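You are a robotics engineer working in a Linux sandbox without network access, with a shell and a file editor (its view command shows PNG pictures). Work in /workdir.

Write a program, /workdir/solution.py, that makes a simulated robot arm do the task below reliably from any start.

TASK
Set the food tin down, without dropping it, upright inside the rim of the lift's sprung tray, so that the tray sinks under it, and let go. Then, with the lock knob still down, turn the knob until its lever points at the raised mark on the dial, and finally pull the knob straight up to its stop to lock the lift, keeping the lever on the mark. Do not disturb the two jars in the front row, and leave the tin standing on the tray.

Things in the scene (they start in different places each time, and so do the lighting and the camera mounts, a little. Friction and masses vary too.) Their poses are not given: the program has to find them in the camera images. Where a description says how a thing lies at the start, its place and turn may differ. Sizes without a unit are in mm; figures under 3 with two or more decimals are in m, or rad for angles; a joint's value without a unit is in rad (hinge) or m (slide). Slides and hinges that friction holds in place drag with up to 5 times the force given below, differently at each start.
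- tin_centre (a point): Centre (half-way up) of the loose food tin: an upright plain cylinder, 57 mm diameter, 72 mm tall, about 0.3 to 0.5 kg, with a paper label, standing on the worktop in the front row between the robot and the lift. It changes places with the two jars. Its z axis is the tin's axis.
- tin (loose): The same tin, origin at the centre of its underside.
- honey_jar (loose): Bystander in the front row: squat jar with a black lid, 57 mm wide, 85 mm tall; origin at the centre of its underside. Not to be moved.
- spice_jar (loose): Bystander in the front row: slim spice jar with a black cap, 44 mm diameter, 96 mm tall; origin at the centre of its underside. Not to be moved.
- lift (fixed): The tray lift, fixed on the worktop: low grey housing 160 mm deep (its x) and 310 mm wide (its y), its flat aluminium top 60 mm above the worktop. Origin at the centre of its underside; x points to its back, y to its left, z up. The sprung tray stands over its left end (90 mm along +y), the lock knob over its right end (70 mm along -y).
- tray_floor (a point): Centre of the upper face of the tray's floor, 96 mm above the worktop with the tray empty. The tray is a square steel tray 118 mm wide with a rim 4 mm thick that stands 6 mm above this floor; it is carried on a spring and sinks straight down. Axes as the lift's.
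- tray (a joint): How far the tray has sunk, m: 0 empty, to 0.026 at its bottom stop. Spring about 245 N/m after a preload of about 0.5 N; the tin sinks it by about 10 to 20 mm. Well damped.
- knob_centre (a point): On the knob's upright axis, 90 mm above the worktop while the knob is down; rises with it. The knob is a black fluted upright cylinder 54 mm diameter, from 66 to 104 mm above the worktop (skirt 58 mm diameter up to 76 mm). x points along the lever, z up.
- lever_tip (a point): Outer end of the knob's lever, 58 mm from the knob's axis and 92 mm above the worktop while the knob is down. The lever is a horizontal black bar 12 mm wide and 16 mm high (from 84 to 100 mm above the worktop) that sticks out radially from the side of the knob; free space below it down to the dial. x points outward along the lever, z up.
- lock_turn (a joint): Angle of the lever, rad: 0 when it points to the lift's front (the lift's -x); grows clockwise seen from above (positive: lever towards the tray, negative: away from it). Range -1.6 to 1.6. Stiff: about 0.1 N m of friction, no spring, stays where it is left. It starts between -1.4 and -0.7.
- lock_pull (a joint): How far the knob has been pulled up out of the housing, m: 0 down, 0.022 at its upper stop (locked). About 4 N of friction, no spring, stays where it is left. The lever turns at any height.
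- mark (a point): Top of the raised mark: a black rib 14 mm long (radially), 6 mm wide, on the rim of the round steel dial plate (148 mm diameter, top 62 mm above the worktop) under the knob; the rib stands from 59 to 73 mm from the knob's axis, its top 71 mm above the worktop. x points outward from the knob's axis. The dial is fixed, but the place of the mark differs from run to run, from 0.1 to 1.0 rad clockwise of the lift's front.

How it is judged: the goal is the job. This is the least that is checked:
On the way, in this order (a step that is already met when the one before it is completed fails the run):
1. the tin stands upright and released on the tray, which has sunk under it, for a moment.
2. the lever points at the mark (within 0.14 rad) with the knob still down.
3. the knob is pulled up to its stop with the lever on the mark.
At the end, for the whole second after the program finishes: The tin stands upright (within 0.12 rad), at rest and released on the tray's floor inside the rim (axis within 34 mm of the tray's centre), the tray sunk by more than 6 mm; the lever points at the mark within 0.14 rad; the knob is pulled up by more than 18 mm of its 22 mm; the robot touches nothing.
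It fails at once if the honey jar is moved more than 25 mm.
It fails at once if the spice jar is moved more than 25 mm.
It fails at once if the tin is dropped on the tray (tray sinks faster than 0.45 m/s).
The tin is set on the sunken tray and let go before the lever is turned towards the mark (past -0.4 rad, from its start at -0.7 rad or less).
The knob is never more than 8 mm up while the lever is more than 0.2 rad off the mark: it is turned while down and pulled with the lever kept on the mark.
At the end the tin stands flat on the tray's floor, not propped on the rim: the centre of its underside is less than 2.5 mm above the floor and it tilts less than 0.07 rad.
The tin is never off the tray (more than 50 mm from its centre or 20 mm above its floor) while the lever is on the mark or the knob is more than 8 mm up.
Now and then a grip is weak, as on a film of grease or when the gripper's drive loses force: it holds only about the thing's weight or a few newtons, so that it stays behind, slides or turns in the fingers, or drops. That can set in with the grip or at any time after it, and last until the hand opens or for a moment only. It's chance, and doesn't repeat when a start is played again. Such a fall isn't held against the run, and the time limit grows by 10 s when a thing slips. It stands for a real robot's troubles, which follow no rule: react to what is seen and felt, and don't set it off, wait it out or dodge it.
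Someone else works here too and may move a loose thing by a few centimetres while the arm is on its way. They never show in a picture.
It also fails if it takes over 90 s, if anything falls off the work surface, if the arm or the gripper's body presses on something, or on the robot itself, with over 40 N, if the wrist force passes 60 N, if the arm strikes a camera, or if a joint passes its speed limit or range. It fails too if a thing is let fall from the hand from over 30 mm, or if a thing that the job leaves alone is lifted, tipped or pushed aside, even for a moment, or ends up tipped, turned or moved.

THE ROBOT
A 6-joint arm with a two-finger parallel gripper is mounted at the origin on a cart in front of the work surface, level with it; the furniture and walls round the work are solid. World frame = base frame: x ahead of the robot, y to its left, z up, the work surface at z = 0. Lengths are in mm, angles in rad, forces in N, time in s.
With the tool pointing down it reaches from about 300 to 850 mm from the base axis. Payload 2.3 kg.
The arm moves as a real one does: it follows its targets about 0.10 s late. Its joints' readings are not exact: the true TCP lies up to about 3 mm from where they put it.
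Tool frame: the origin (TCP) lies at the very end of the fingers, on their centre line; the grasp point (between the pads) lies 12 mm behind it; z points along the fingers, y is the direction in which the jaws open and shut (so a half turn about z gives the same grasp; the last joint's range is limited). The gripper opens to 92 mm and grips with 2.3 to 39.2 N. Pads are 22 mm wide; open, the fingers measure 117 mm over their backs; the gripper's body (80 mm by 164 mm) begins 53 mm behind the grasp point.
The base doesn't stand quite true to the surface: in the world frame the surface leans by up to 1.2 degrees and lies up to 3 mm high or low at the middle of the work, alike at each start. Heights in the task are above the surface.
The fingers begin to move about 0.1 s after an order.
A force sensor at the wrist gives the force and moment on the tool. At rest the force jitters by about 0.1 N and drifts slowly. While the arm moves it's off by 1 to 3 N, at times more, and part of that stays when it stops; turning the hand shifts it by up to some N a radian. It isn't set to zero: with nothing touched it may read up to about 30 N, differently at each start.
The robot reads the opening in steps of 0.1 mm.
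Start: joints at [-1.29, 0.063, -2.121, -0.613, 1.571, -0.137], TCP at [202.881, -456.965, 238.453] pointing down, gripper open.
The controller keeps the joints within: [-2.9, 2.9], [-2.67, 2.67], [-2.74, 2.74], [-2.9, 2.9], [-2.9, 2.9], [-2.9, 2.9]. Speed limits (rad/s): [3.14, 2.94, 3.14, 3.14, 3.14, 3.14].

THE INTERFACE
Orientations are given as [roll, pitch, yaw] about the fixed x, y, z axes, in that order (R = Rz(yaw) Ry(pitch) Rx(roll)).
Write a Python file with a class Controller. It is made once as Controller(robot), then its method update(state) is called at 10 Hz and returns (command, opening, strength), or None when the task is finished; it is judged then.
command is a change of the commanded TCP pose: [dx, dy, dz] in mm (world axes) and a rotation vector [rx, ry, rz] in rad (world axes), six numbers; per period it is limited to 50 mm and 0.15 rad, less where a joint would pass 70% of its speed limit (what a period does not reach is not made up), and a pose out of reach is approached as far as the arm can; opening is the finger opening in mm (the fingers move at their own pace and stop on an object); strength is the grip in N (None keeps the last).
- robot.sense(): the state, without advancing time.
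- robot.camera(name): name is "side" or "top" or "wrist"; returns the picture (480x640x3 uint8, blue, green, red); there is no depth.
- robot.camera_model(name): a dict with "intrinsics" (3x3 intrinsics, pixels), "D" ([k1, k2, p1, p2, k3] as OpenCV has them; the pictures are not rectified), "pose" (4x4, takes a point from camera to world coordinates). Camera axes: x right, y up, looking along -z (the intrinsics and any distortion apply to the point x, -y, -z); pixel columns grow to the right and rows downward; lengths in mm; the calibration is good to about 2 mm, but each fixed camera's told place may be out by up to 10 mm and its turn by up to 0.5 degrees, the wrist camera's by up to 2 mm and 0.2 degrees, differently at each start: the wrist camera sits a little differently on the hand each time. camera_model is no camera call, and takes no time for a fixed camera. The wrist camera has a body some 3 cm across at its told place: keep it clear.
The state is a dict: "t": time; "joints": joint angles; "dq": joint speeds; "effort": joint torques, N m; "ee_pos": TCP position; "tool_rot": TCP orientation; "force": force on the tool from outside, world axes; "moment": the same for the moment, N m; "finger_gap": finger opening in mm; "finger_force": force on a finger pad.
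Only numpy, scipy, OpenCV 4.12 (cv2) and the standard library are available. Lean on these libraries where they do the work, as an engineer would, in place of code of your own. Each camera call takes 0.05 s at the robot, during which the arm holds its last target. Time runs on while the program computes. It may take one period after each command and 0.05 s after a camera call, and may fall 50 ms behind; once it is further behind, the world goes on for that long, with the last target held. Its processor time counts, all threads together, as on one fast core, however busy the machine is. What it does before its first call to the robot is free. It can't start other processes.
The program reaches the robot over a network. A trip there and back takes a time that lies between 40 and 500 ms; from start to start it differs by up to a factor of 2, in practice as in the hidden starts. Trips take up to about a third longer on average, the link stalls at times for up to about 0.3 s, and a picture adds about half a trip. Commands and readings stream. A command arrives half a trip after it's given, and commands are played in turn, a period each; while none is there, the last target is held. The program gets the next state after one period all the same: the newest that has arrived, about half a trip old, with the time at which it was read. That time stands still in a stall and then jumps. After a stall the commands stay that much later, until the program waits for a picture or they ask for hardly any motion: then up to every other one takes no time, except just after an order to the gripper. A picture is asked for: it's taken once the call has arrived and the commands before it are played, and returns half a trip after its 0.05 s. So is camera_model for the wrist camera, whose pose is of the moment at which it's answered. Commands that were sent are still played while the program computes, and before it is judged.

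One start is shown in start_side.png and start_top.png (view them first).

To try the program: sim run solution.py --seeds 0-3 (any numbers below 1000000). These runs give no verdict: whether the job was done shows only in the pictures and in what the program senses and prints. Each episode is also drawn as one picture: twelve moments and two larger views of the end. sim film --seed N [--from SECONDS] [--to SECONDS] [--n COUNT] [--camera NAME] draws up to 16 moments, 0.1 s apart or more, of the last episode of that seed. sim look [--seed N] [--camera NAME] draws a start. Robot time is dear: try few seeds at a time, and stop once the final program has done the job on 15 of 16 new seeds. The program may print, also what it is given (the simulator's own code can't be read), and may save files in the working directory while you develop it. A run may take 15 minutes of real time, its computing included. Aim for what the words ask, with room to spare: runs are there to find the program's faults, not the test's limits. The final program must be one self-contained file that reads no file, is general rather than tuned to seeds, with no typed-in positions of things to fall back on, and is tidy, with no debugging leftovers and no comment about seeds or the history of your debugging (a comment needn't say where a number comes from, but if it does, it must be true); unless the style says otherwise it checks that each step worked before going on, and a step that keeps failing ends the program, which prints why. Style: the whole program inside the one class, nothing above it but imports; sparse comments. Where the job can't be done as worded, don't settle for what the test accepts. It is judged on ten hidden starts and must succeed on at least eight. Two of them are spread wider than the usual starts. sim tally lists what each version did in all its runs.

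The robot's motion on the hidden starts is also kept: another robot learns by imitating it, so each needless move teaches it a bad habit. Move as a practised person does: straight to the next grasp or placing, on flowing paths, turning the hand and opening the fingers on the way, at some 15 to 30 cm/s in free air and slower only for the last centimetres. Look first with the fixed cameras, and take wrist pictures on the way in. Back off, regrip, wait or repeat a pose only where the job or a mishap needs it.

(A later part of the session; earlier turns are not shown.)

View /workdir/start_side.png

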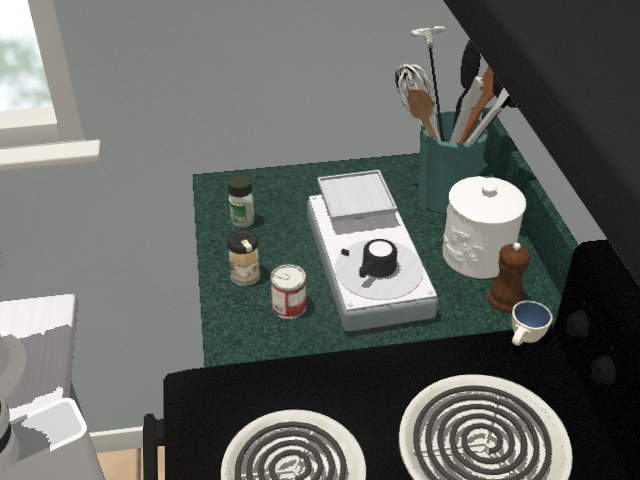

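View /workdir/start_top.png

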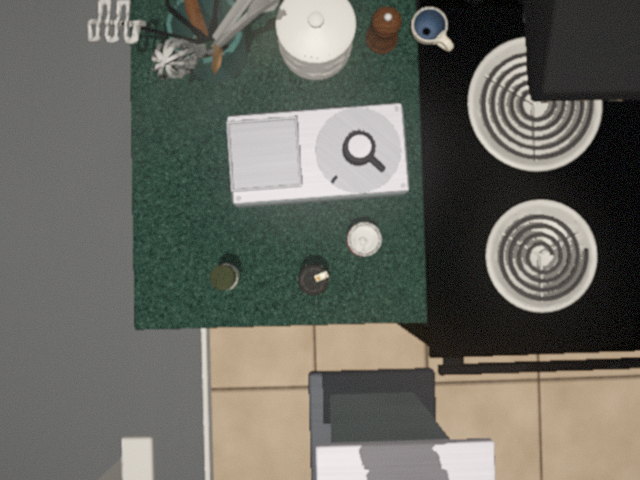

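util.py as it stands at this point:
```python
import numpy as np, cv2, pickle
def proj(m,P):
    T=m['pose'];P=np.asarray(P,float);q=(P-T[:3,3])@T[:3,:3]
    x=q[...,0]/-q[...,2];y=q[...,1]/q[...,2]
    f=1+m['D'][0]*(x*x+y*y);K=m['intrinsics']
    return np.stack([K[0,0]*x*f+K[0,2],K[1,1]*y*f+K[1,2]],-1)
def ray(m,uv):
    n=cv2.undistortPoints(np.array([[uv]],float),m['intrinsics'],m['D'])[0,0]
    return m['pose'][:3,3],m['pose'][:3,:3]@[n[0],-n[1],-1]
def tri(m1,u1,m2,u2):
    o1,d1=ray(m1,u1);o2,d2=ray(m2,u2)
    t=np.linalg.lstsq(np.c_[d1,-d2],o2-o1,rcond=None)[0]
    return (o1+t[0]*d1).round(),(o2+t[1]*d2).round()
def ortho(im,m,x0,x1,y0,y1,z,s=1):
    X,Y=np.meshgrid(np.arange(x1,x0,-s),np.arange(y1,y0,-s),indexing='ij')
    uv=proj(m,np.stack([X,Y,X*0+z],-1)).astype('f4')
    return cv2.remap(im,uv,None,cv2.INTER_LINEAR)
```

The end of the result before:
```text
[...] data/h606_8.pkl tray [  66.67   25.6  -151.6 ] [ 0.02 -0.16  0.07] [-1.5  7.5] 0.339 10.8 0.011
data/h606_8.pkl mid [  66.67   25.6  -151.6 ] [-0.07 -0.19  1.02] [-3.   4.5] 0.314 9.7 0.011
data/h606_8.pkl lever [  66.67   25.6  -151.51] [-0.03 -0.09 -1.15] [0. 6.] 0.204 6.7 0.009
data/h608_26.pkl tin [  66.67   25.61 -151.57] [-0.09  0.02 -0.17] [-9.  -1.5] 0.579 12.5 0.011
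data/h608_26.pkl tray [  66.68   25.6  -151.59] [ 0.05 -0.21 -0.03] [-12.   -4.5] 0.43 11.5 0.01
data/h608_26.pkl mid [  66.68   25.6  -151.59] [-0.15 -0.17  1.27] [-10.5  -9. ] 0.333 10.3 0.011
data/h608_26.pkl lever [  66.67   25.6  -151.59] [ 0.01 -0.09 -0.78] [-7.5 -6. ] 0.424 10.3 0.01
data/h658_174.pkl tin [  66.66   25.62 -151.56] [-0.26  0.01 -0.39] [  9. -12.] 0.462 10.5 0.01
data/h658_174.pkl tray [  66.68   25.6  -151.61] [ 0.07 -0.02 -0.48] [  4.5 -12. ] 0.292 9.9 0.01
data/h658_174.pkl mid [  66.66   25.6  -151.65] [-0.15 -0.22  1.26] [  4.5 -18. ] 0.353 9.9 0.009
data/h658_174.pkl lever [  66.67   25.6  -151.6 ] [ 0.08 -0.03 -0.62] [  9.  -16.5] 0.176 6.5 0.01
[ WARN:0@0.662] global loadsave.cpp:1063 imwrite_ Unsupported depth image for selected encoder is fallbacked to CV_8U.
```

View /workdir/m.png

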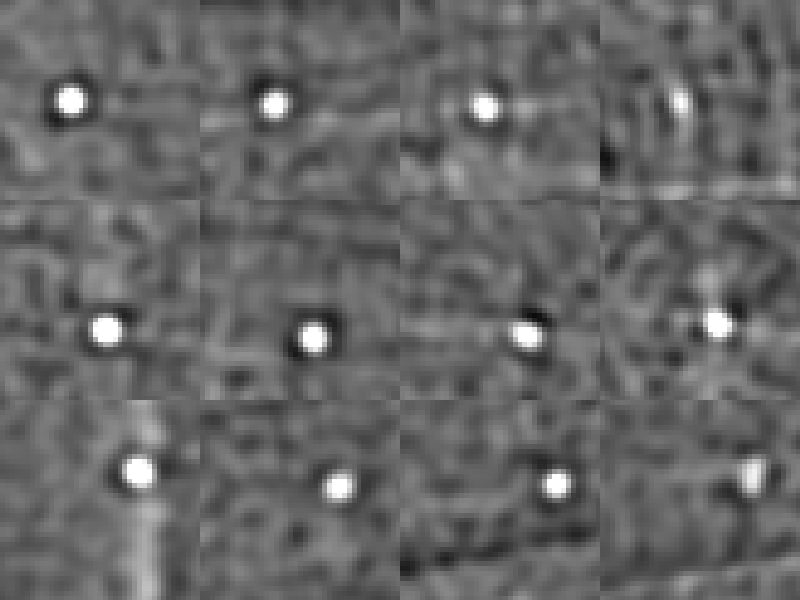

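```bash
cd /workdir; mkdir -p tops; for s in $(seq 10 45); do f=$(sim look --seed $s --camera top | awk '{print $2}'); mv $f tops/$s.png; done; python3 -c "
import cv2,numpy as np
I=[cv2.imread(f'tops/{i}.png')[50:370,110:490] for i in range(10,46)]
cv2.imwrite('m.png',np.vstack([np.hstack(I[i:i+6]) for i in range(0,36,6)]))"; sim tally
```

View /workdir/m.png

```text
version 1, probe.py: 2 runs, on seeds 1-2; peak wrist force 0 N, highest fall 0 mm, largest shift of a thing to be left alone 0 mm
version 2, base.py: 3 runs, on seeds 1-3; peak wrist force 1 N, highest fall 0 mm, largest shift of a thing to be left alone 0 mm
The program as it stands hasn't run.
```

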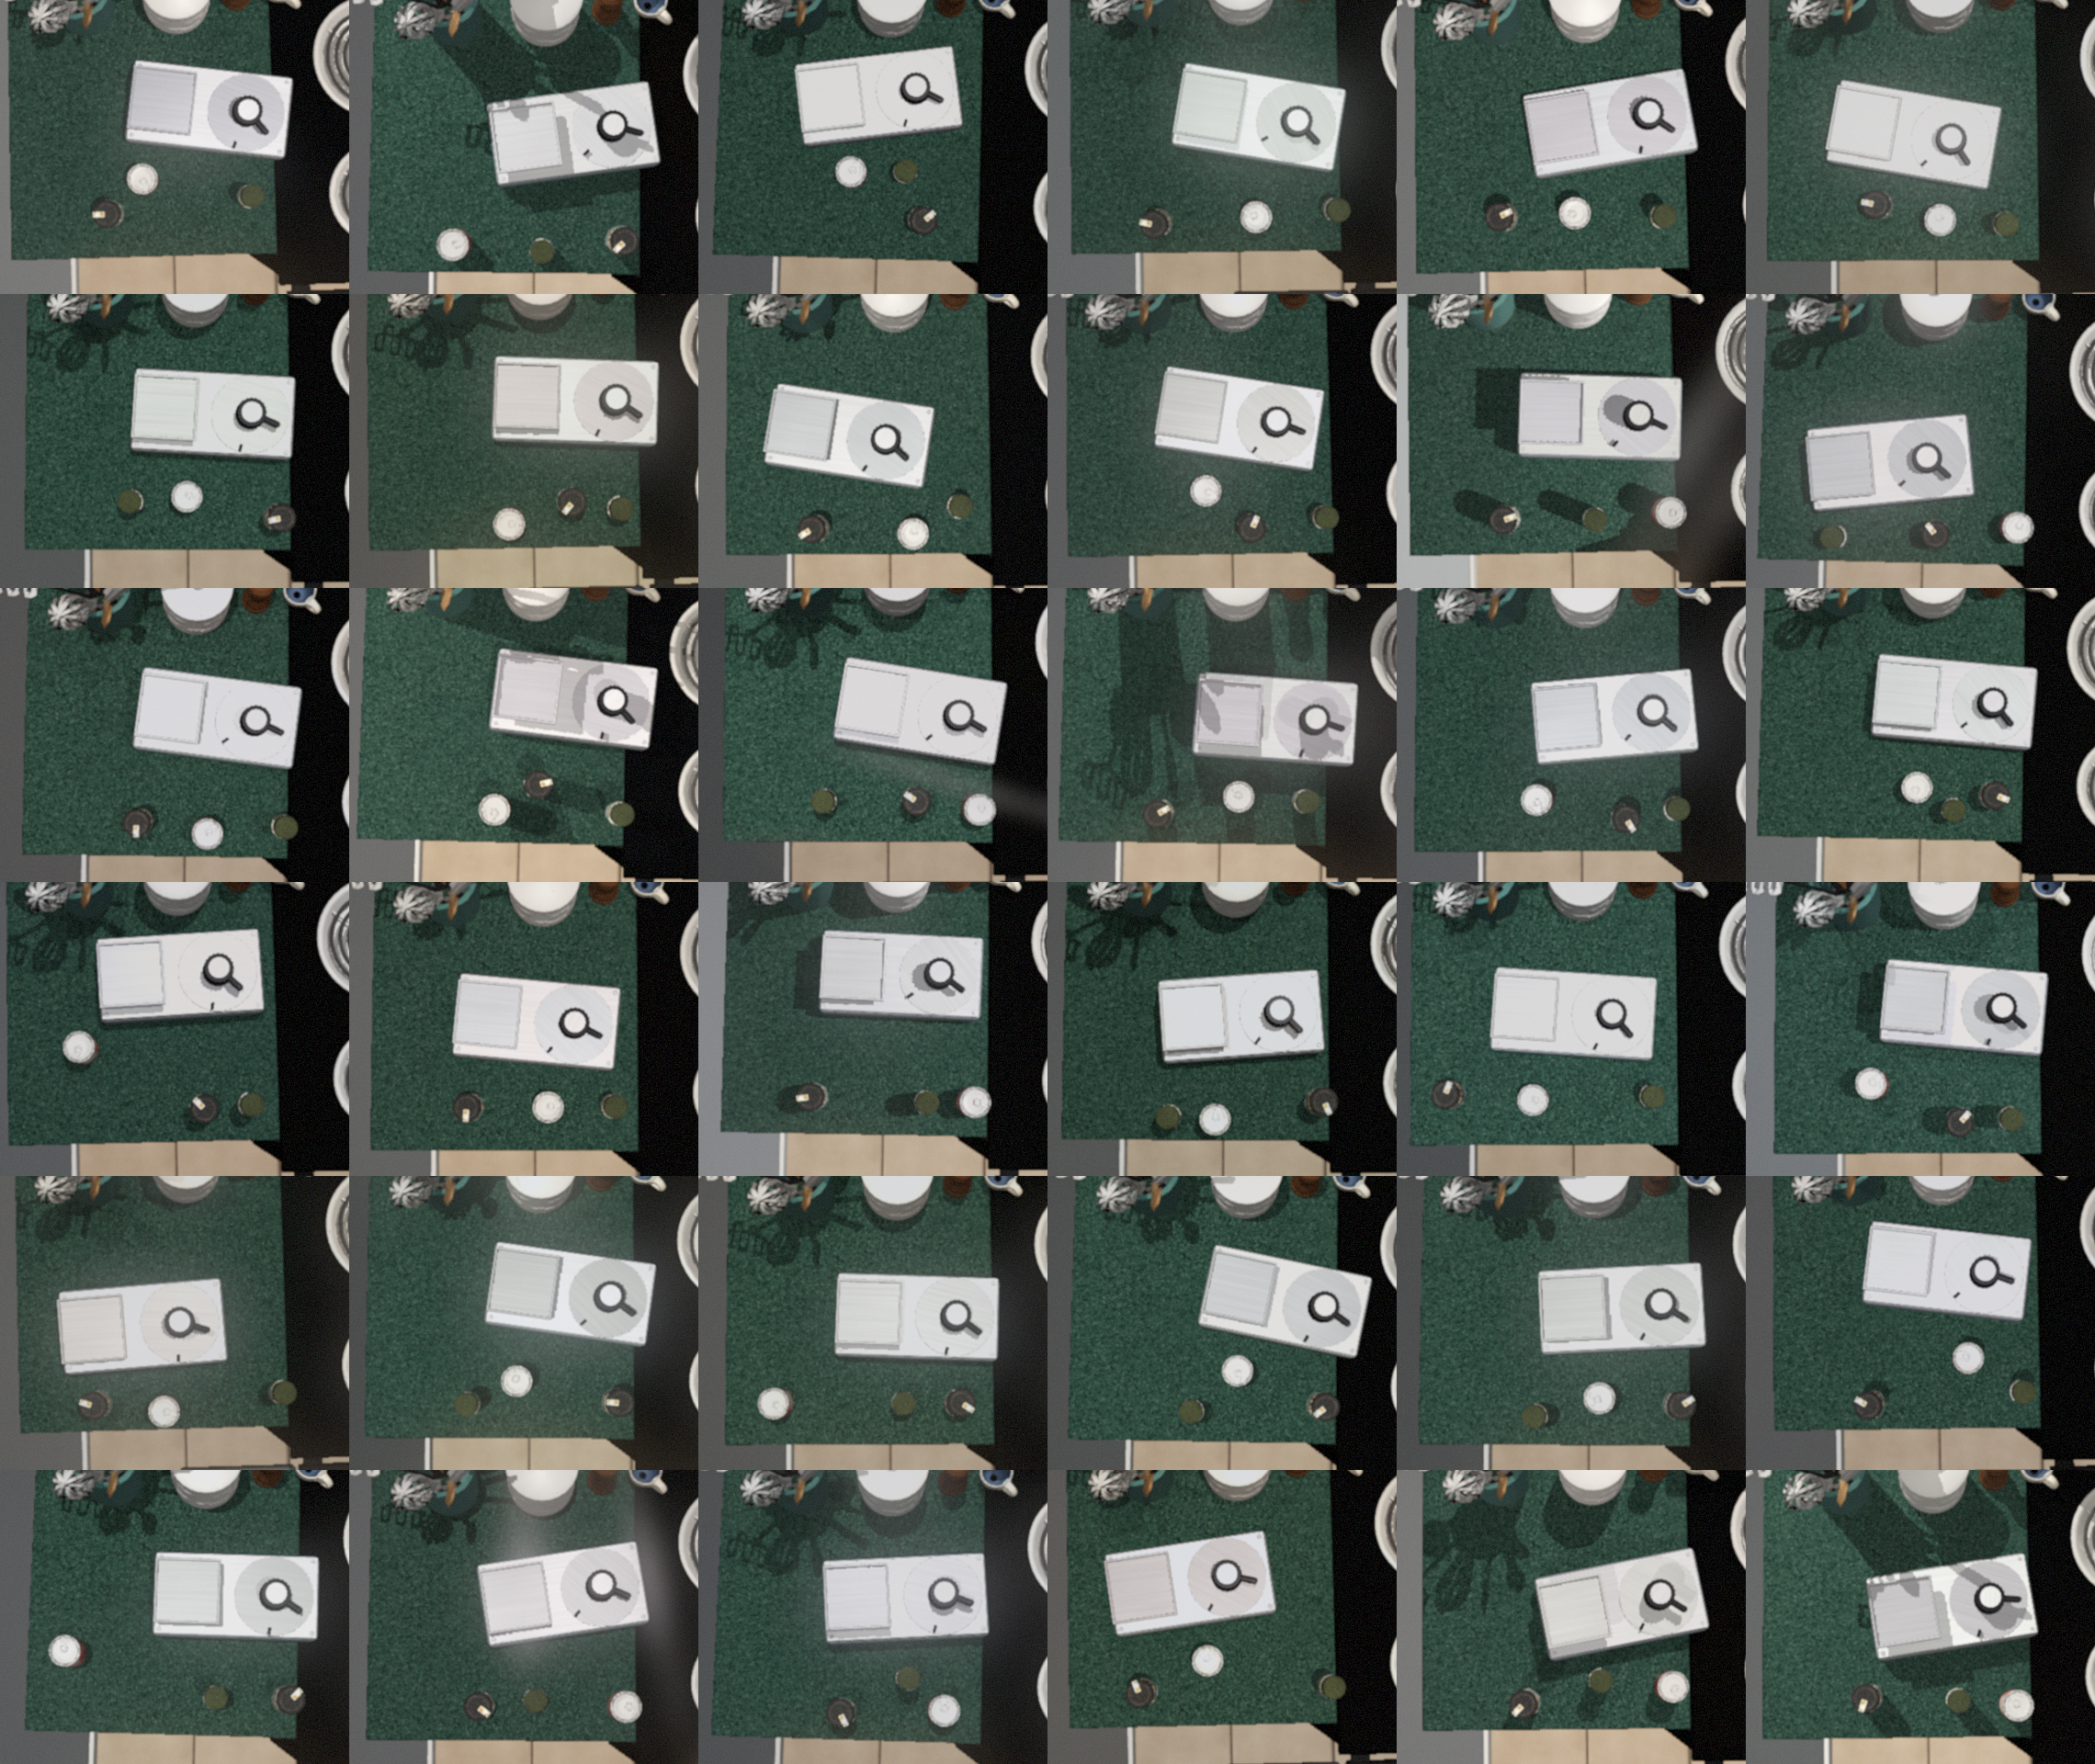

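```bash
cd /workdir; cat > solution.py <<'E'
import cv2
import numpy as np
from scipy.ndimage import gaussian_filter1d
from scipy.optimize import least_squares
from scipy.spatial.transform import Rotation


class Controller:
    """Stands the tin on the tray, turns the knob by its lever to the mark, and pulls it up.

    Hand poses are [x, y, z, yaw] with the tool pointing down. The steps are generators that
    yield one command per period.
    """

    PERIOD = 0.1
    TRIES = 4
    FAST, NEAR, SLOW, TURN_RATE = 270.0, 130.0, 55.0, 1.3
    TIN_R, TIN_H = 28.5, 72.0
    JARS = ((28.5, 85.0), (22.0, 96.0))  # radius, height
    LIFT_H, TRAY_H, KNOB_H, LEVER_H, MARK_H = 60.0, 96.0, 104.0, 92.0, 66.5
    CAP_R = 19.3  # the pale disc on top of the knob
    TIN_OPEN, LEVER_OPEN = 78.0, 32.0
    LEVER_REACH = 46.0  # where the lever is held, from the knob's axis
    SINK, STROKE = 16.0, 22.0

    class Failure(Exception):
        pass

    def __init__(self, robot):
        cv2.setNumThreads(1)
        self.robot = robot
        self.opening, self.strength = 92.0, 22.0
        self.steps = self.job()

    def update(self, state):
        self.state = state
        try:
            return next(self.steps, None)
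        except self.Failure as why:
            print("Giving up:", why)
            return None

    # Geometry

    @staticmethod
    def heading(angle):
        return np.stack([np.cos(angle), np.sin(angle), np.zeros_like(angle)], -1)

    @staticmethod
    def bearing(vector):
        return np.arctan2(vector[1], vector[0])

    @staticmethod
    def wrap(angle):
        return (angle + np.pi) % (2 * np.pi) - np.pi

    @staticmethod
    def at(point, z):
        return np.array([point[0], point[1], z])

    @staticmethod
    def tool_frame(state):
        frame = np.eye(4)
        frame[:3, :3] = Rotation.from_euler("xyz", state["tool_rot"]).as_matrix()
        frame[:3, 3] = state["ee_pos"]
        return frame

    def box_distance(self, points, centre, yaw, half):
        axes = self.heading(np.array([yaw, yaw + np.pi / 2]))
        over = np.abs((points - centre) @ axes.T) - half
        return np.linalg.norm(np.maximum(over, 0), axis=-1) + np.minimum(over.max(-1), 0)

    def tray(self):
        return self.knob + 160 * self.heading(self.lift_yaw + np.pi / 2)

    # Vision

    def picture(self, name):
        image = self.robot.camera(name)
        self.state = self.robot.sense()
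        if name == "wrist":
            model = dict(self.wrist, pose=self.tool_frame(self.state) @ self.mount)
        else:
            model = self.robot.camera_model(name)
        return self.layers(image, model)

    @staticmethod
    def layers(image, model):
        blue, green, red = cv2.split(image.astype(np.float32))
        pale = cv2.min(blue, cv2.min(green, red))
        return dict(model, pale=pale, log=cv2.log(pale + 10), green=green, tint=(red - green) / 30)

    @staticmethod
    def sample(view, layer, points):
        local = (points - view["pose"][:3, 3]) @ view["pose"][:3, :3]
        flat = local[..., :2] / local[..., 2:] * [-1, 1]
        flat *= 1 + view["D"][0] * np.minimum((flat * flat).sum(-1, keepdims=True), 2)
        k = view["intrinsics"]
        pixels = (flat * np.diag(k)[:2] + k[:2, 2]).astype(np.float32)
        values = cv2.remap(view[layer], pixels.reshape(-1, *pixels.shape[-2:]), None,
                           cv2.INTER_LINEAR, borderMode=cv2.BORDER_REPLICATE)
        return values.reshape(pixels.shape[:-1])

    @staticmethod
    def grid(centre, half, step):
        ticks = np.arange(-round(half / step), round(half / step) + 1) * step
        return centre + np.stack(np.meshgrid(ticks, ticks, [0.0], indexing="ij"), -1)[:, :, 0]

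    def ring_scores(self, plan, step, radii):
        """For each radius, how well each pixel is ringed by an edge that is brighter inside."""
        slope = np.array(np.gradient(cv2.GaussianBlur(plan, (0, 0), 1.0)))
        slope /= np.hypot(*slope) + 0.08
        offsets = self.grid(0.0, max(radii) + 3 * step, step)
        distance = np.linalg.norm(offsets, axis=-1) + 1e-6
        scores = []
        for radius in radii:
            ring = np.exp(-((distance - radius) / step) ** 2)
            ring /= -ring.sum() * distance
            scores.append(sum(cv2.filter2D(slope[i], -1, ring * offsets[..., i]) for i in (0, 1)))
        return np.array(scores)

    def find_disc(self, view, guess, radius, reach, below, above):
        """Centre of a pale level disc near the guess, its height from its size; None if unseen."""
        eye = view["pose"][:3, 3]
        depth = eye[2] - guess[2]
        radii = np.arange(radius * depth / (depth + below), radius * depth / (depth - above) + 0.5, 0.8)
        step = 1.0 if reach < 70 else 1.5
        points = self.grid(guess, reach + radii[-1] + 4, step)
        scores = self.ring_scores(self.sample(view, "log", points), step, radii)
        scores[:, np.linalg.norm(points - guess, axis=-1) > reach] = 0
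        best, *cell = np.unravel_index(scores.argmax(), scores.shape)
        self.score = scores.max()
        if scores.max() < 0.25:
            return None
        centre, size = points[tuple(cell)], radii[best]

        spokes = self.heading(np.linspace(0, 2 * np.pi, 120, endpoint=False))
        along = size + np.arange(-3, 3, 0.1)
        profile = self.sample(view, "pale", centre + spokes[:, None] * along[:, None])
        fall = -gaussian_filter1d(profile, 4, axis=1, order=1, mode="nearest")
        clear = fall.max(1) > 0.03 * profile.max(1)
        if clear.sum() < 30:
            return None
        edge = (centre + spokes * along[fall.argmax(1), None])[clear, :2]
        x, y, size = least_squares(lambda c: np.linalg.norm(edge - c[:2], axis=1) - c[2],
                                   [*centre[:2], size], loss="cauchy", f_scale=0.4).x
        self.edge = np.c_[edge, 0 * edge[:, 0] + guess[2]]
        return eye + (np.array([x, y, guess[2]]) - eye) * radius / size

    def find_bar(self, view, axis, radii, width, headings):
        """Heading and contrast of a black bar that lies along a radius of the knob."""
        points = axis + self.heading(headings)[:, None] * radii[:, None]
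        shade = self.sample(view, "log", points).mean(1)
        half = width / 2 / radii.mean() / abs(headings[1] - headings[0])
        shade = gaussian_filter1d(shade, half / 2)
        index = np.arange(len(shade))
        flanks = [np.interp(index + side * 2.5 * half, index, shade) for side in (-1, 1)]
        contrast = np.minimum(*flanks) - shade
        peak = contrast.argmax()
        dark = np.maximum(contrast[peak] / 2 + shade[peak] - shade, 0) * (abs(index - peak) < 2 * half)
        return np.average(headings, weights=dark + 1e-9), contrast[peak]

    def find_lever(self, view, cap):
        """Direction from the lever's tip to the knob, which is the yaw of a hand holding it."""
        axis = cap + [0, 0, self.LEVER_H - self.KNOB_H]
        headings = self.lift_yaw + np.pi + np.arange(-1.4, 1.9, 0.01)
        heading, contrast = self.find_bar(view, axis, np.arange(36.0, 52), 12, headings)
        return heading - np.pi, contrast

    def find_mark(self, view, cap):
        axis = cap + [0, 0, self.MARK_H - self.KNOB_H]
        headings = self.lift_yaw + np.pi + np.arange(-1.3, 0.2, 0.005)
        heading, contrast = self.find_bar(view, axis, np.arange(62.0, 71), 6, headings)
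        return heading - np.pi, contrast

    def survey(self):
        """Finds the lift, lever, mark, tin and jars in the top picture."""
        view = self.top = self.picture("top")
        step = 2.0
        middle = np.array([570.0, 120.0, 0.0])  # of the part of the arm's reach that is searched
        points = self.grid(self.at(middle, self.KNOB_H), 320, step)
        distance = np.linalg.norm(self.grid(0.0, 44, step), axis=-1)
        ring = (distance > self.CAP_R) & (distance < 28)
        pattern = cv2.GaussianBlur((~ring).astype(np.float32), (0, 0), 0.8)
        scores = cv2.filter2D(self.sample(view, "pale", points), -1, pattern - pattern.mean())
        self.knob = points[np.unravel_index(scores.argmax(), scores.shape)]

        yaws = np.arange(-0.8, 0.8, 0.005)
        along = self.heading(yaws + np.pi / 2)[:, None] * np.arange(-70.0, 210, 5)[:, None]
        edges = self.at(self.knob, self.LIFT_H) + along
        contrast = sum(sign * self.sample(view, "pale", edges + x * self.heading(yaws)[:, None]).mean(1)
                       for x, sign in ((-83, -1), (-73, 1), (73, 1), (83, -1))) / 2
        self.lift_yaw = yaws[contrast.argmax()]
        self.lever, lever_contrast = self.find_lever(view, self.knob)
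        self.mark, mark_contrast = self.find_mark(view, self.knob)
        self.dbg = [contrast.max(), lever_contrast, mark_contrast]
        if contrast.max() < 40 or lever_contrast < 0.2:
            raise self.Failure("the lift is not to be seen")

        found = []
        for layer, (radius, height) in zip(("log", "tint", "tint"), ((self.TIN_R, self.TIN_H), *self.JARS)):
            points = self.grid(self.at(self.knob + [-150, 80, 0], height), 320, step)
            scores = self.ring_scores(self.sample(view, layer, points), step, [radius - 1])[0]
            scores[(points - self.knob) @ self.heading(self.lift_yaw) > -95] = 0
            scores[(points[..., 0] < 320) | (points[..., 0] > self.knob[0])] = 0
            for other in found:
                scores[np.linalg.norm((points - other)[..., :2], axis=-1) < 48] = 0
            found.append(points[np.unravel_index(scores.argmax(), scores.shape)])
            self.dbg.append(scores.max())
        self.tin, *self.jars = found

    def grain(self, view, centre, half, step):
        points = self.grid(centre, half, step)
        green, tint = (cv2.GaussianBlur(self.sample(view, layer, points), (0, 0), 0.8)
                       for layer in ("green", "tint"))
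        worktop = cv2.erode((tint * 30 < -0.1 * green).astype(np.uint8), np.ones((5, 5)))
        level = np.log(green + 5)
        return np.clip(level - cv2.GaussianBlur(level, (0, 0), 3), -0.15, 0.15) * worktop

    def align_survey(self, view):
        """Removes the top camera's error by matching the worktop's grain with a wrist picture."""
        centre, step = self.at(self.pose, 0.0), 1.5
        scores = cv2.matchTemplate(self.grain(self.top, centre, 180, step),
                                   self.grain(view, centre, 150, step), cv2.TM_CCORR_NORMED)
        shift = -self.grid(0.0, 30, step)[np.unravel_index(scores.argmax(), scores.shape)]
        self.dbg = shift, scores.max() / scores.std()
        if scores.max() > 5 * scores.std():
            self.knob = self.knob + shift
            self.jars = [jar + shift for jar in self.jars]
            self.top["pose"] = self.top["pose"] + np.outer([*shift, 0], [0, 0, 0, 1])

    # Motion

    def command(self, pose):
        change, self.pose = pose - self.pose, pose
        return [*change[:3], 0.0, 0.0, change[3]], self.opening, self.strength

    def move(self, *legs, blend=0.25, abort=lambda: False):
        """Flows through (point, yaw, speed) legs with rounded corners; False if aborted."""
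        poses, times = [self.pose], [0.0]
        for point, yaw, speed in legs:
            poses.append(np.array([*point, yaw]))
            change = poses[-1] - poses[-2]
            times.append(times[-1] + max(np.linalg.norm(change[:3]) / speed,
                                         abs(change[3]) / self.TURN_RATE, 1e-3))
        window, weights = np.linspace(-blend, blend, 21), np.hanning(21)
        count = int(np.ceil((times[-1] + 1.6 * blend) / self.PERIOD))
        path = [np.array([np.average(np.interp(t + window, times, axis), weights=weights)
                          for axis in np.transpose(poses)])
                for t in np.linspace(-0.8 * blend, times[-1] + 0.8 * blend, count + 1)[1:-1]]
        return (yield from self.follow(path + poses[-1:], abort))

    def follow(self, path, abort):
        for pose in path:
            if abort():
                return False
            yield self.command(pose)
        return True

    def fingers(self, opening, strength=None):
        """Works the fingers on the spot until they have moved and come to rest."""
        self.opening, self.strength = opening, strength or self.strength
        first = last = self.state
        for _ in range(15):
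            yield self.command(self.pose)
            gap = self.state["finger_gap"]
            if self.state["t"] > last["t"]:
                resting = abs(gap - last["finger_gap"]) < 0.5 and abs(gap - first["finger_gap"]) > 2
                if resting or abs(gap - opening) < 4:
                    return
                last = self.state

    def pushed(self, limit):
        """A test for an upward force on the hand, beyond what it feels now."""
        rest = self.state["force"][2]
        return lambda: self.state["force"][2] - rest > limit

    def rise(self, z):
        yield from self.move((self.at(self.pose, max(z, self.pose[2])), self.pose[3], self.NEAR))

    # The tin

    def choose_grip(self, tin, near_yaw):
        """Yaw that keeps the fingers clear of jars and lift, and grip height above the tin's base."""
        lift = self.knob + 70 * self.heading(self.lift_yaw + np.pi / 2)
        outline = [(x, side * (self.TIN_OPEN / 2 + y)) for x in (-11, 0, 11) for y in (0, 13) for side in (-1, 1)]
        choices = []
        for yaw in np.arange(-1.9, 1.3, 0.05):
            fingers = tin + outline @ self.heading(np.array([yaw, yaw + np.pi / 2]))
            room = [np.linalg.norm((fingers - jar)[:, :2], axis=1).min() - radius
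                    for jar, (radius, _) in zip(self.jars, self.JARS)]
            room.append(self.box_distance(fingers, lift, self.lift_yaw, (80, 155)).min())
            choices.append((min(*room, 25) - 4 * abs(yaw - near_yaw), yaw))
        yaw = max(choices)[1]
        tall = np.array([*self.jars, self.knob, self.tray()])
        body_room = self.box_distance(tall, tin, yaw, (40, 82)) - [29, 22, 58, 84]
        return yaw, 36.0 if body_room.min() > 10 else 46.0

    def holds_tin(self):
        return abs(self.state["finger_gap"] - 2 * self.TIN_R) < 5

    def grip_tin(self):
        """Goes to the tin, looks and grips it; False if the fingers miss."""
        self.opening = self.TIN_OPEN
        yaw, _ = self.choose_grip(self.tin, -0.3)
        yield from self.move((self.tin + [0, 0, 70], yaw, self.FAST))
        view = self.picture("wrist")
        self.align_survey(view)
        tin = self.find_disc(view, self.tin, self.TIN_R, 65, 8, 8)
        if tin is None:
            raise self.Failure("no upright tin is to be seen")
        self.tin = tin
        yaw, self.grip_height = self.choose_grip(tin, yaw)
        arrived = yield from self.move((tin + [0, 0, 22], yaw, self.NEAR),
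                                       (tin + [0, 0, self.grip_height - self.TIN_H], yaw, 80),
                                       blend=0.2, abort=self.pushed(8))
        if arrived:
            yield from self.fingers(30.0, 22.0)
        return arrived and self.holds_tin()

    def set_tin(self):
        """Carries the tin to the tray and lets it go; False if it is lost on the way."""
        z = self.TRAY_H + 28 + self.grip_height
        over = self.at(self.tray(), z)
        if not (yield from self.move((self.at(self.pose, z - 12), self.pose[3], 220), (over, self.lift_yaw, 220),
                                     blend=0.3, abort=lambda: not self.holds_tin())):
            return False
        view = self.picture("wrist")
        lid = self.find_disc(view, over + [0, 0, self.TIN_H - self.grip_height], self.TIN_R, 20, 28, 6)
        down = self.at(over, self.TRAY_H - self.SINK + self.grip_height)
        yield from self.move((down, self.lift_yaw, self.SLOW), blend=0.2, abort=self.pushed(11))
        yield from self.fingers(self.TIN_OPEN)
        view = self.picture("wrist")
        lid = self.find_disc(view, self.at(over, self.TRAY_H - self.SINK + self.TIN_H), self.TIN_R, 25, 14, 20)
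        return True

    # The knob

    def find_cap(self, view, reach):
        cap = self.find_disc(view, self.knob, self.CAP_R, reach, 12, 28)
        if cap is None:
            raise self.Failure("the knob is not to be seen")
        return cap

    def on_lever(self, yaw, lift=0.0):
        return self.knob - self.LEVER_REACH * self.heading(yaw) + [0, 0, lift - 23]

    def job(self):
        self.pose = np.array([*self.state["ee_pos"], self.state["tool_rot"][2]])
        self.wrist = self.robot.camera_model("wrist")
        self.mount = np.linalg.inv(self.tool_frame(self.state)) @ self.wrist["pose"]
        self.survey()
        if not (yield from self.grip_tin()):
            return
        if not (yield from self.set_tin()):
            return
        clear = self.at(self.pose, self.TRAY_H + self.TIN_H + 12)
        hover = self.on_lever(self.lever, 48)
        way = self.at(clear + 0.45 * (hover - clear), clear[2])
        yield from self.move((clear, self.pose[3], 200), (way, (self.pose[3] + self.lever) / 2, 220),
                             (hover, self.lever, 220))
        self.opening = self.LEVER_OPEN
        view = self.picture("wrist")
        self.knob = self.find_cap(view, 30)
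        self.lever, c1 = self.find_lever(view, self.knob)
        self.mark, c2 = self.find_mark(view, self.knob)
        print(self.lever, c1, self.mark, c2)
        yield from self.move((self.on_lever(self.lever, 32), self.lever, self.NEAR),
                             (self.on_lever(self.lever), self.lever, 80), blend=0.2, abort=self.pushed(8))
        yield from self.fingers(0.0, 18.0)
        self.find_cap(self.picture("wrist"), 15)
        yaws = np.linspace(self.lever, self.mark, 25)[1:]
        yield from self.move(*[(self.on_lever(yaw), yaw, self.NEAR) for yaw in yaws])
        self.strength = 28.0
        self.find_cap(self.picture("wrist"), 15)
        yield from self.move((self.on_lever(self.mark, self.STROKE + 1), self.mark, 35), blend=0.2)
        self.find_cap(self.picture("wrist"), 15)
        yield from self.fingers(self.LEVER_OPEN)
        yield from self.rise(self.pose[2] + 45)
E
cat > devtail.py <<'E'

import pickle,time,os
_B=Controller
class Controller(_B):
    def __init__(s,r):
        super().__init__(r);s.log=[];s.pics=[];s.ev=[];np.set_printoptions(precision=2,suppress=True,linewidth=170)
    def update(s,st):
        out=super().update(st)
        s.log.append((st,s.pose.copy(),s.opening))
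        if out is None:
            name=f"data/r{int(time.time())%100000}_{int(s.pics[0][0].sum())%1000}.pkl";print(name)
            pickle.dump(dict(log=s.log,pics=s.pics,ev=s.ev),open(name,'wb'))
        return out
    def layers(s,image,model):
        s.pics.append((image,dict(model),s.state));return _B.layers(image,model)
    def survey(s):
        super().survey();print('survey',s.knob,round(s.lift_yaw,2),np.array([s.lever,s.mark]),s.tin,s.jars,np.array(s.dbg) if hasattr(s,'dbg') else '')
    def align_survey(s,v):
        k=s.knob.copy();super().align_survey(v);print('align',s.knob-k,getattr(s,'dbg',[0,0])[1])
    def find_disc(s,v,*a):
        r=super().find_disc(v,*a);s.ev.append((len(s.pics)-1,a,r))
        print(f"t={s.state['t']:.1f} disc",a[1],r,None if r is None else r-a[0],round(float(getattr(s,'score',0)),2),'tcp',s.state['ee_pos'],'gap %.1f'%s.state['finger_gap'],s.state['force']);return r
E
cat > t2.py <<'E'
import solution,pickle,cv2,numpy as np,glob,time
from util import proj
np.set_printoptions(precision=2,suppress=True,linewidth=170)
d=pickle.load(open('data/p1.pkl','rb'));I=[]
for i in range(10,46):
    c=solution.Controller(None);im=cv2.imread(f'tops/{i}.png')
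    c.picture=lambda n:c.layers(im,d['top'][1])
    t=time.process_time();c.survey();print(i,np.array(getattr(c,'dbg',0)),np.array([c.lift_yaw,c.lift_yaw-c.lever,c.lift_yaw-c.mark]),round(time.process_time()-t,2))
    P=lambda p:tuple(int(round(v)) for v in proj(d['top'][1],p))
    for p,col in zip([c.tin,*c.jars,c.knob,c.tray()],[(0,0,255),(0,255,255),(255,255,0),(255,0,0),(255,0,0)]): cv2.circle(im,P(p),3,col,-1)
    cv2.circle(im,P(c.at(c.knob,92)-70*c.heading(c.lever)),2,(0,0,255),-1);cv2.circle(im,P(c.at(c.knob,66)-82*c.heading(c.mark)),2,(255,0,255),-1)
    y,h=c.choose_grip(c.tin,-.3);v=c.heading(y+np.pi/2)*52;cv2.line(im,P(c.tin+v),P(c.tin-v),(0,0,255) if h<40 else (255,0,0))
    I.append(im[50:370,110:490])
cv2.imwrite('m.png',np.vstack([np.hstack(I[i:i+6]) for i in range(0,36,6)]))
for f in sorted(glob.glob('data/h*')):
    d=pickle.load(open(f,'rb'));knob,c.lift_yaw,tin,th=d['est']
    t=time.process_time();print(c.find_disc(c.layers(*d['tin'][:2]),tin,28.5,65,8,8),c.score,time.process_time()-t)
    for k in('mid','lever'):
        v=c.layers(*d[k][:2]);t=time.process_time();cap=c.find_disc(v,knob,19.3,30,12,28);print(k,cap,c.score,np.array([c.find_lever(v,cap),c.find_mark(v,cap)]).ravel(),time.process_time()-t)
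E
python3 t2.py
```

View /workdir/m.png

```text
10 [128.74   1.     0.61   0.73   0.65   0.51] [-0.13 -0.8   0.23] 0.1
11 [146.93   1.01   0.65   0.72   0.66   0.56] [ 0.13 -1.18  0.9 ] 0.09
12 [128.36   1.1    0.48   0.78   0.69   0.59] [ 0.09 -1.06  0.39] 0.08
13 [141.83   0.75   0.52   0.73   0.63   0.33] [-0.19 -0.94  0.93] 0.08
14 [150.86   0.98   0.85   0.74   0.68   0.54] [ 0.16 -0.81  0.36] 0.08
15 [131.54   0.63   0.52   0.71   0.64   0.47] [-0.19 -0.78  0.68] 0.08
16 [139.23   1.09   0.7    0.78   0.54   0.56] [-0.08 -1.21  0.21] 0.08
17 [140.04   0.77   0.65   0.71   0.65   0.46] [-0.06 -1.02  0.43] 0.08
18 [132.33   1.08   0.75   0.76   0.68   0.56] [-0.17 -0.99  0.48] 0.09
19 [123.51   1.05   0.55   0.73   0.64   0.42] [-0.17 -1.35  0.51] 0.09
20 [142.6    1.06   0.62   0.72   0.69   0.6 ] [-0.05 -1.21  0.68] 0.09
21 [109.81   0.64   0.55   0.78   0.6    0.44] [ 0.08 -0.75  0.88] 0.09
22 [136.53   1.05   0.63   0.78   0.69   0.41] [-0.15 -1.27  0.87] 0.09
23 [137.29   0.94   0.49   0.75   0.69   0.41] [-0.16 -0.92  0.14] 0.09
24 [142.02   0.98   0.64   0.74   0.7    0.53] [-0.2  -1.27  0.76] 0.09
25 [118.52   0.75   0.62   0.74   0.63   0.37] [-0.09 -1.32  0.28] 0.09
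26 [131.41   0.75   0.58   0.75   0.66   0.39] [ 0.08 -0.79  0.85] 0.09
27 [133.61   1.02   0.62   0.77   0.69   0.61] [-0.12 -0.81  0.82] 0.09
28 [152.1    0.89   0.75   0.74   0.7    0.5 ] [ 0.04 -0.82  0.2 ] 0.09
29 [149.62   1.18   0.75   0.75   0.71   0.53] [-0.11 -1.19  0.64] 0.1
30 [119.17   0.88   0.64   0.77   0.65   0.53] [-0.07 -1.04  0.9 ] 0.11
31 [143.46   0.84   0.65   0.78   0.42   0.5 ] [ 0.05 -0.73  0.69] 0.1
32 [148.67   1.14   0.7    0.76   0.71   0.56] [-0.09 -0.8   0.38] 0.1
33 [149.53   0.93   0.74   0.77   0.7    0.58] [-0.11 -0.99  0.25] 0.1
34 [124.3    0.75   0.61   0.69   0.56   0.37] [ 0.06 -1.2   0.11] 0.09
35 [126.     0.75   0.54   0.72   0.56   0.48] [-0.16 -1.1   0.65] 0.09
36 [128.35   0.81   0.65   0.73   0.65   0.58] [-0.05 -0.99  0.2 ] 0.1
37 [153.31   1.14   0.69   0.77   0.58   0.59] [-0.23 -1.2   0.27] 0.1
38 [141.54   0.87   0.71   0.73   0.53   0.5 ] [ 0.04 -0.99  0.54] 0.1
39 [140.78   1.09   0.68   0.77   0.69   0.54] [-0.14 -1.41  0.8 ] 0.09
40 [153.41   0.82   0.67   0.56   0.45   0.52] [-0.05 -1.02  0.09] 0.09
41 [115.5    0.76   0.56   0.73   0.7    0.61] [ 0.13 -1.06  0.85] 0.09
42 [118.54   0.61   0.56   0.73   0.63   0.49] [ 0.03 -1.18  0.27] 0.1
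43 [150.86   0.89   0.67   0.76   0.71   0.42] [ 0.13 -1.23  0.65] 0.1
44 [149.17   1.05   0.81   0.75   0.69   0.6 ] [ 0.18 -0.85  0.68] 0.1
45 [150.25   0.98   0.78   0.7    0.7    0.59] [ 0.15 -1.38  0.44] 0.11
[450.59 108.14  78.93] 0.7547264 0.02807417999999995
mid [605.73  11.63 102.25] 0.7994884 [ 0.77  1.08 -0.82  1.24] 0.016519179999999523
lever [606.47  14.9  105.4 ] 0.8068099 [ 0.77  1.27 -0.82  1.48] 0.02089945999999987
[451.88 -14.11  73.28] 0.80913126 0.02569602999999976
mid [598.59  17.6  100.72] 0.84635335 [ 0.89  1.55 -1.11  1.9 ] 0.01682253999999972
lever [600.83  21.34 104.68] 0.8444304 [ 0.91  1.42 -1.12  1.45] 0.021988770000000102
[448.78  38.3   74.9 ] 0.7519275 0.024428180000000133
mid [667.29 157.49 101.09] 0.7900058 [ 1.25  1.02 -0.45  1.27] 0.017264630000000558
lever [666.19 160.74 105.38] 0.7946987 [ 1.22  0.98 -0.45  1.31] 0.022186190000000217
```

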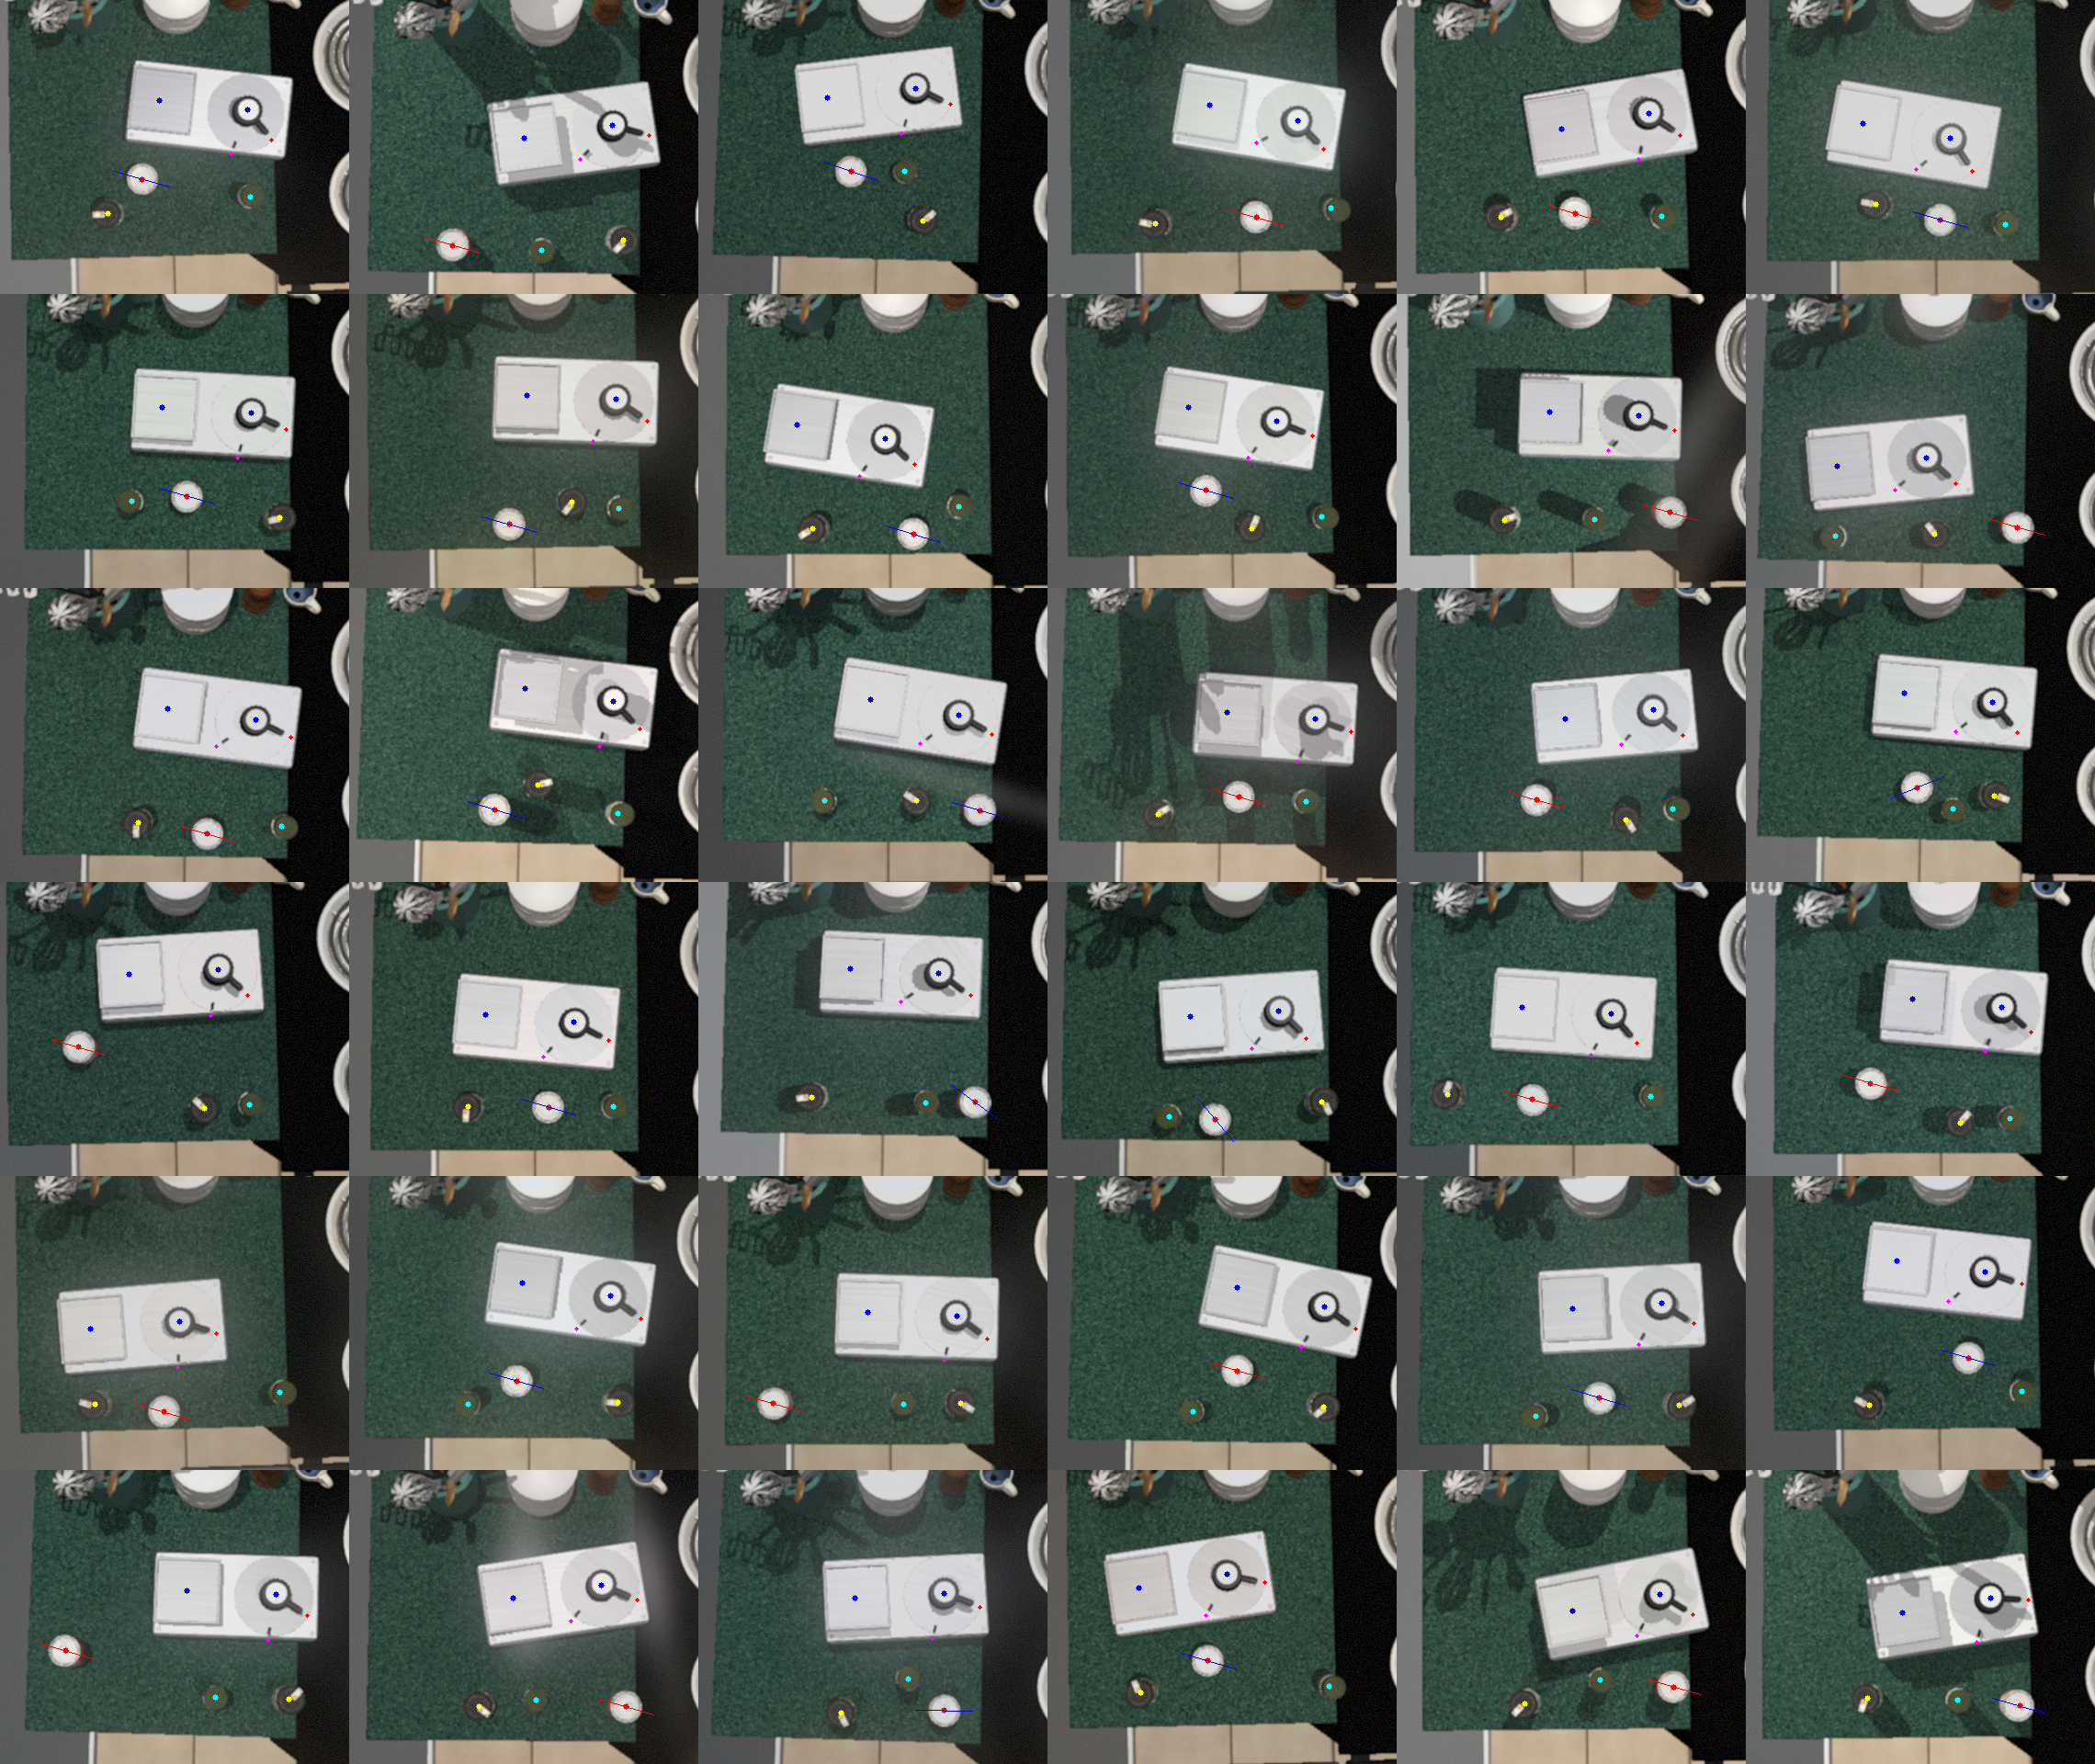

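```bash
cd /workdir; cat > t3.py <<'E'
import solution,pickle,cv2,numpy as np,glob,time
from util import *
from scipy.optimize import least_squares
from scipy.ndimage import gaussian_filter1d as g1
np.set_printoptions(precision=2,suppress=True,linewidth=170)
c=solution.Controller(None);I=[]
for f in sorted(glob.glob('data/h*')):
    d=pickle.load(open(f,'rb'));knob,c.lift_yaw,tin,th=d['est'];U=[]
    for k in('mid','lever'):
        v=c.layers(*d[k][:2]);cap=c.find_disc(v,knob,19.3,30,12,28);U+=[v,proj(v,cap)]
        eye=v['pose'][:3,3]
        sp=c.heading(np.linspace(0,6.28,200))
        out=[]
        for z in np.arange(55,75,.5):
          best=0
          for s in np.arange(-10,10,1.):
            ce=cap+(eye-cap)/(eye-cap)[2]*s;ce[2]=z
            a=c.sample(v,'log',ce+sp[:,None]*np.array([73.5,74.5])[:,None]);best=max(best,(np.clip(a[:,1]-a[:,0],-.1,.1).mean(),s)[0])
          out.append(best)
        zd=55+.5*np.argmax(out)
        print(k,cap,'dial z',zd,'capR',19.3*(eye[2]-zd-42)/(eye[2]-cap[2]))
    print(tri(*U))
    I.append(ortho(*d['lever'][:2],cap[0]-90,cap[0]+90,cap[1]-90,cap[1]+90,104,.3)[:600,:600])
cv2.imwrite('m.png',np.hstack(I))
E
python3 t3.py
```

```text
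mid [605.73  11.63 102.25] dial z 66.0 capR 18.846721575766466
lever [606.47  14.9  105.4 ] dial z 67.5 capR 18.83735391445545
(array([607.,  14., 112.]), array([608.,  14., 112.]))
mid [598.59  17.6  100.72] dial z 65.0 capR 18.808009112824113
lever [600.83  21.34 104.68] dial z 70.5 capR 18.42314311378625
(array([602.,  22., 115.]), array([603.,  22., 114.]))
mid [667.29 157.49 101.09] dial z 66.0 capR 18.756176863734318
lever [666.19 160.74 105.38] dial z 66.0 capR 19.005633840108032
(array([668., 162., 113.]), array([667., 162., 113.]))
```

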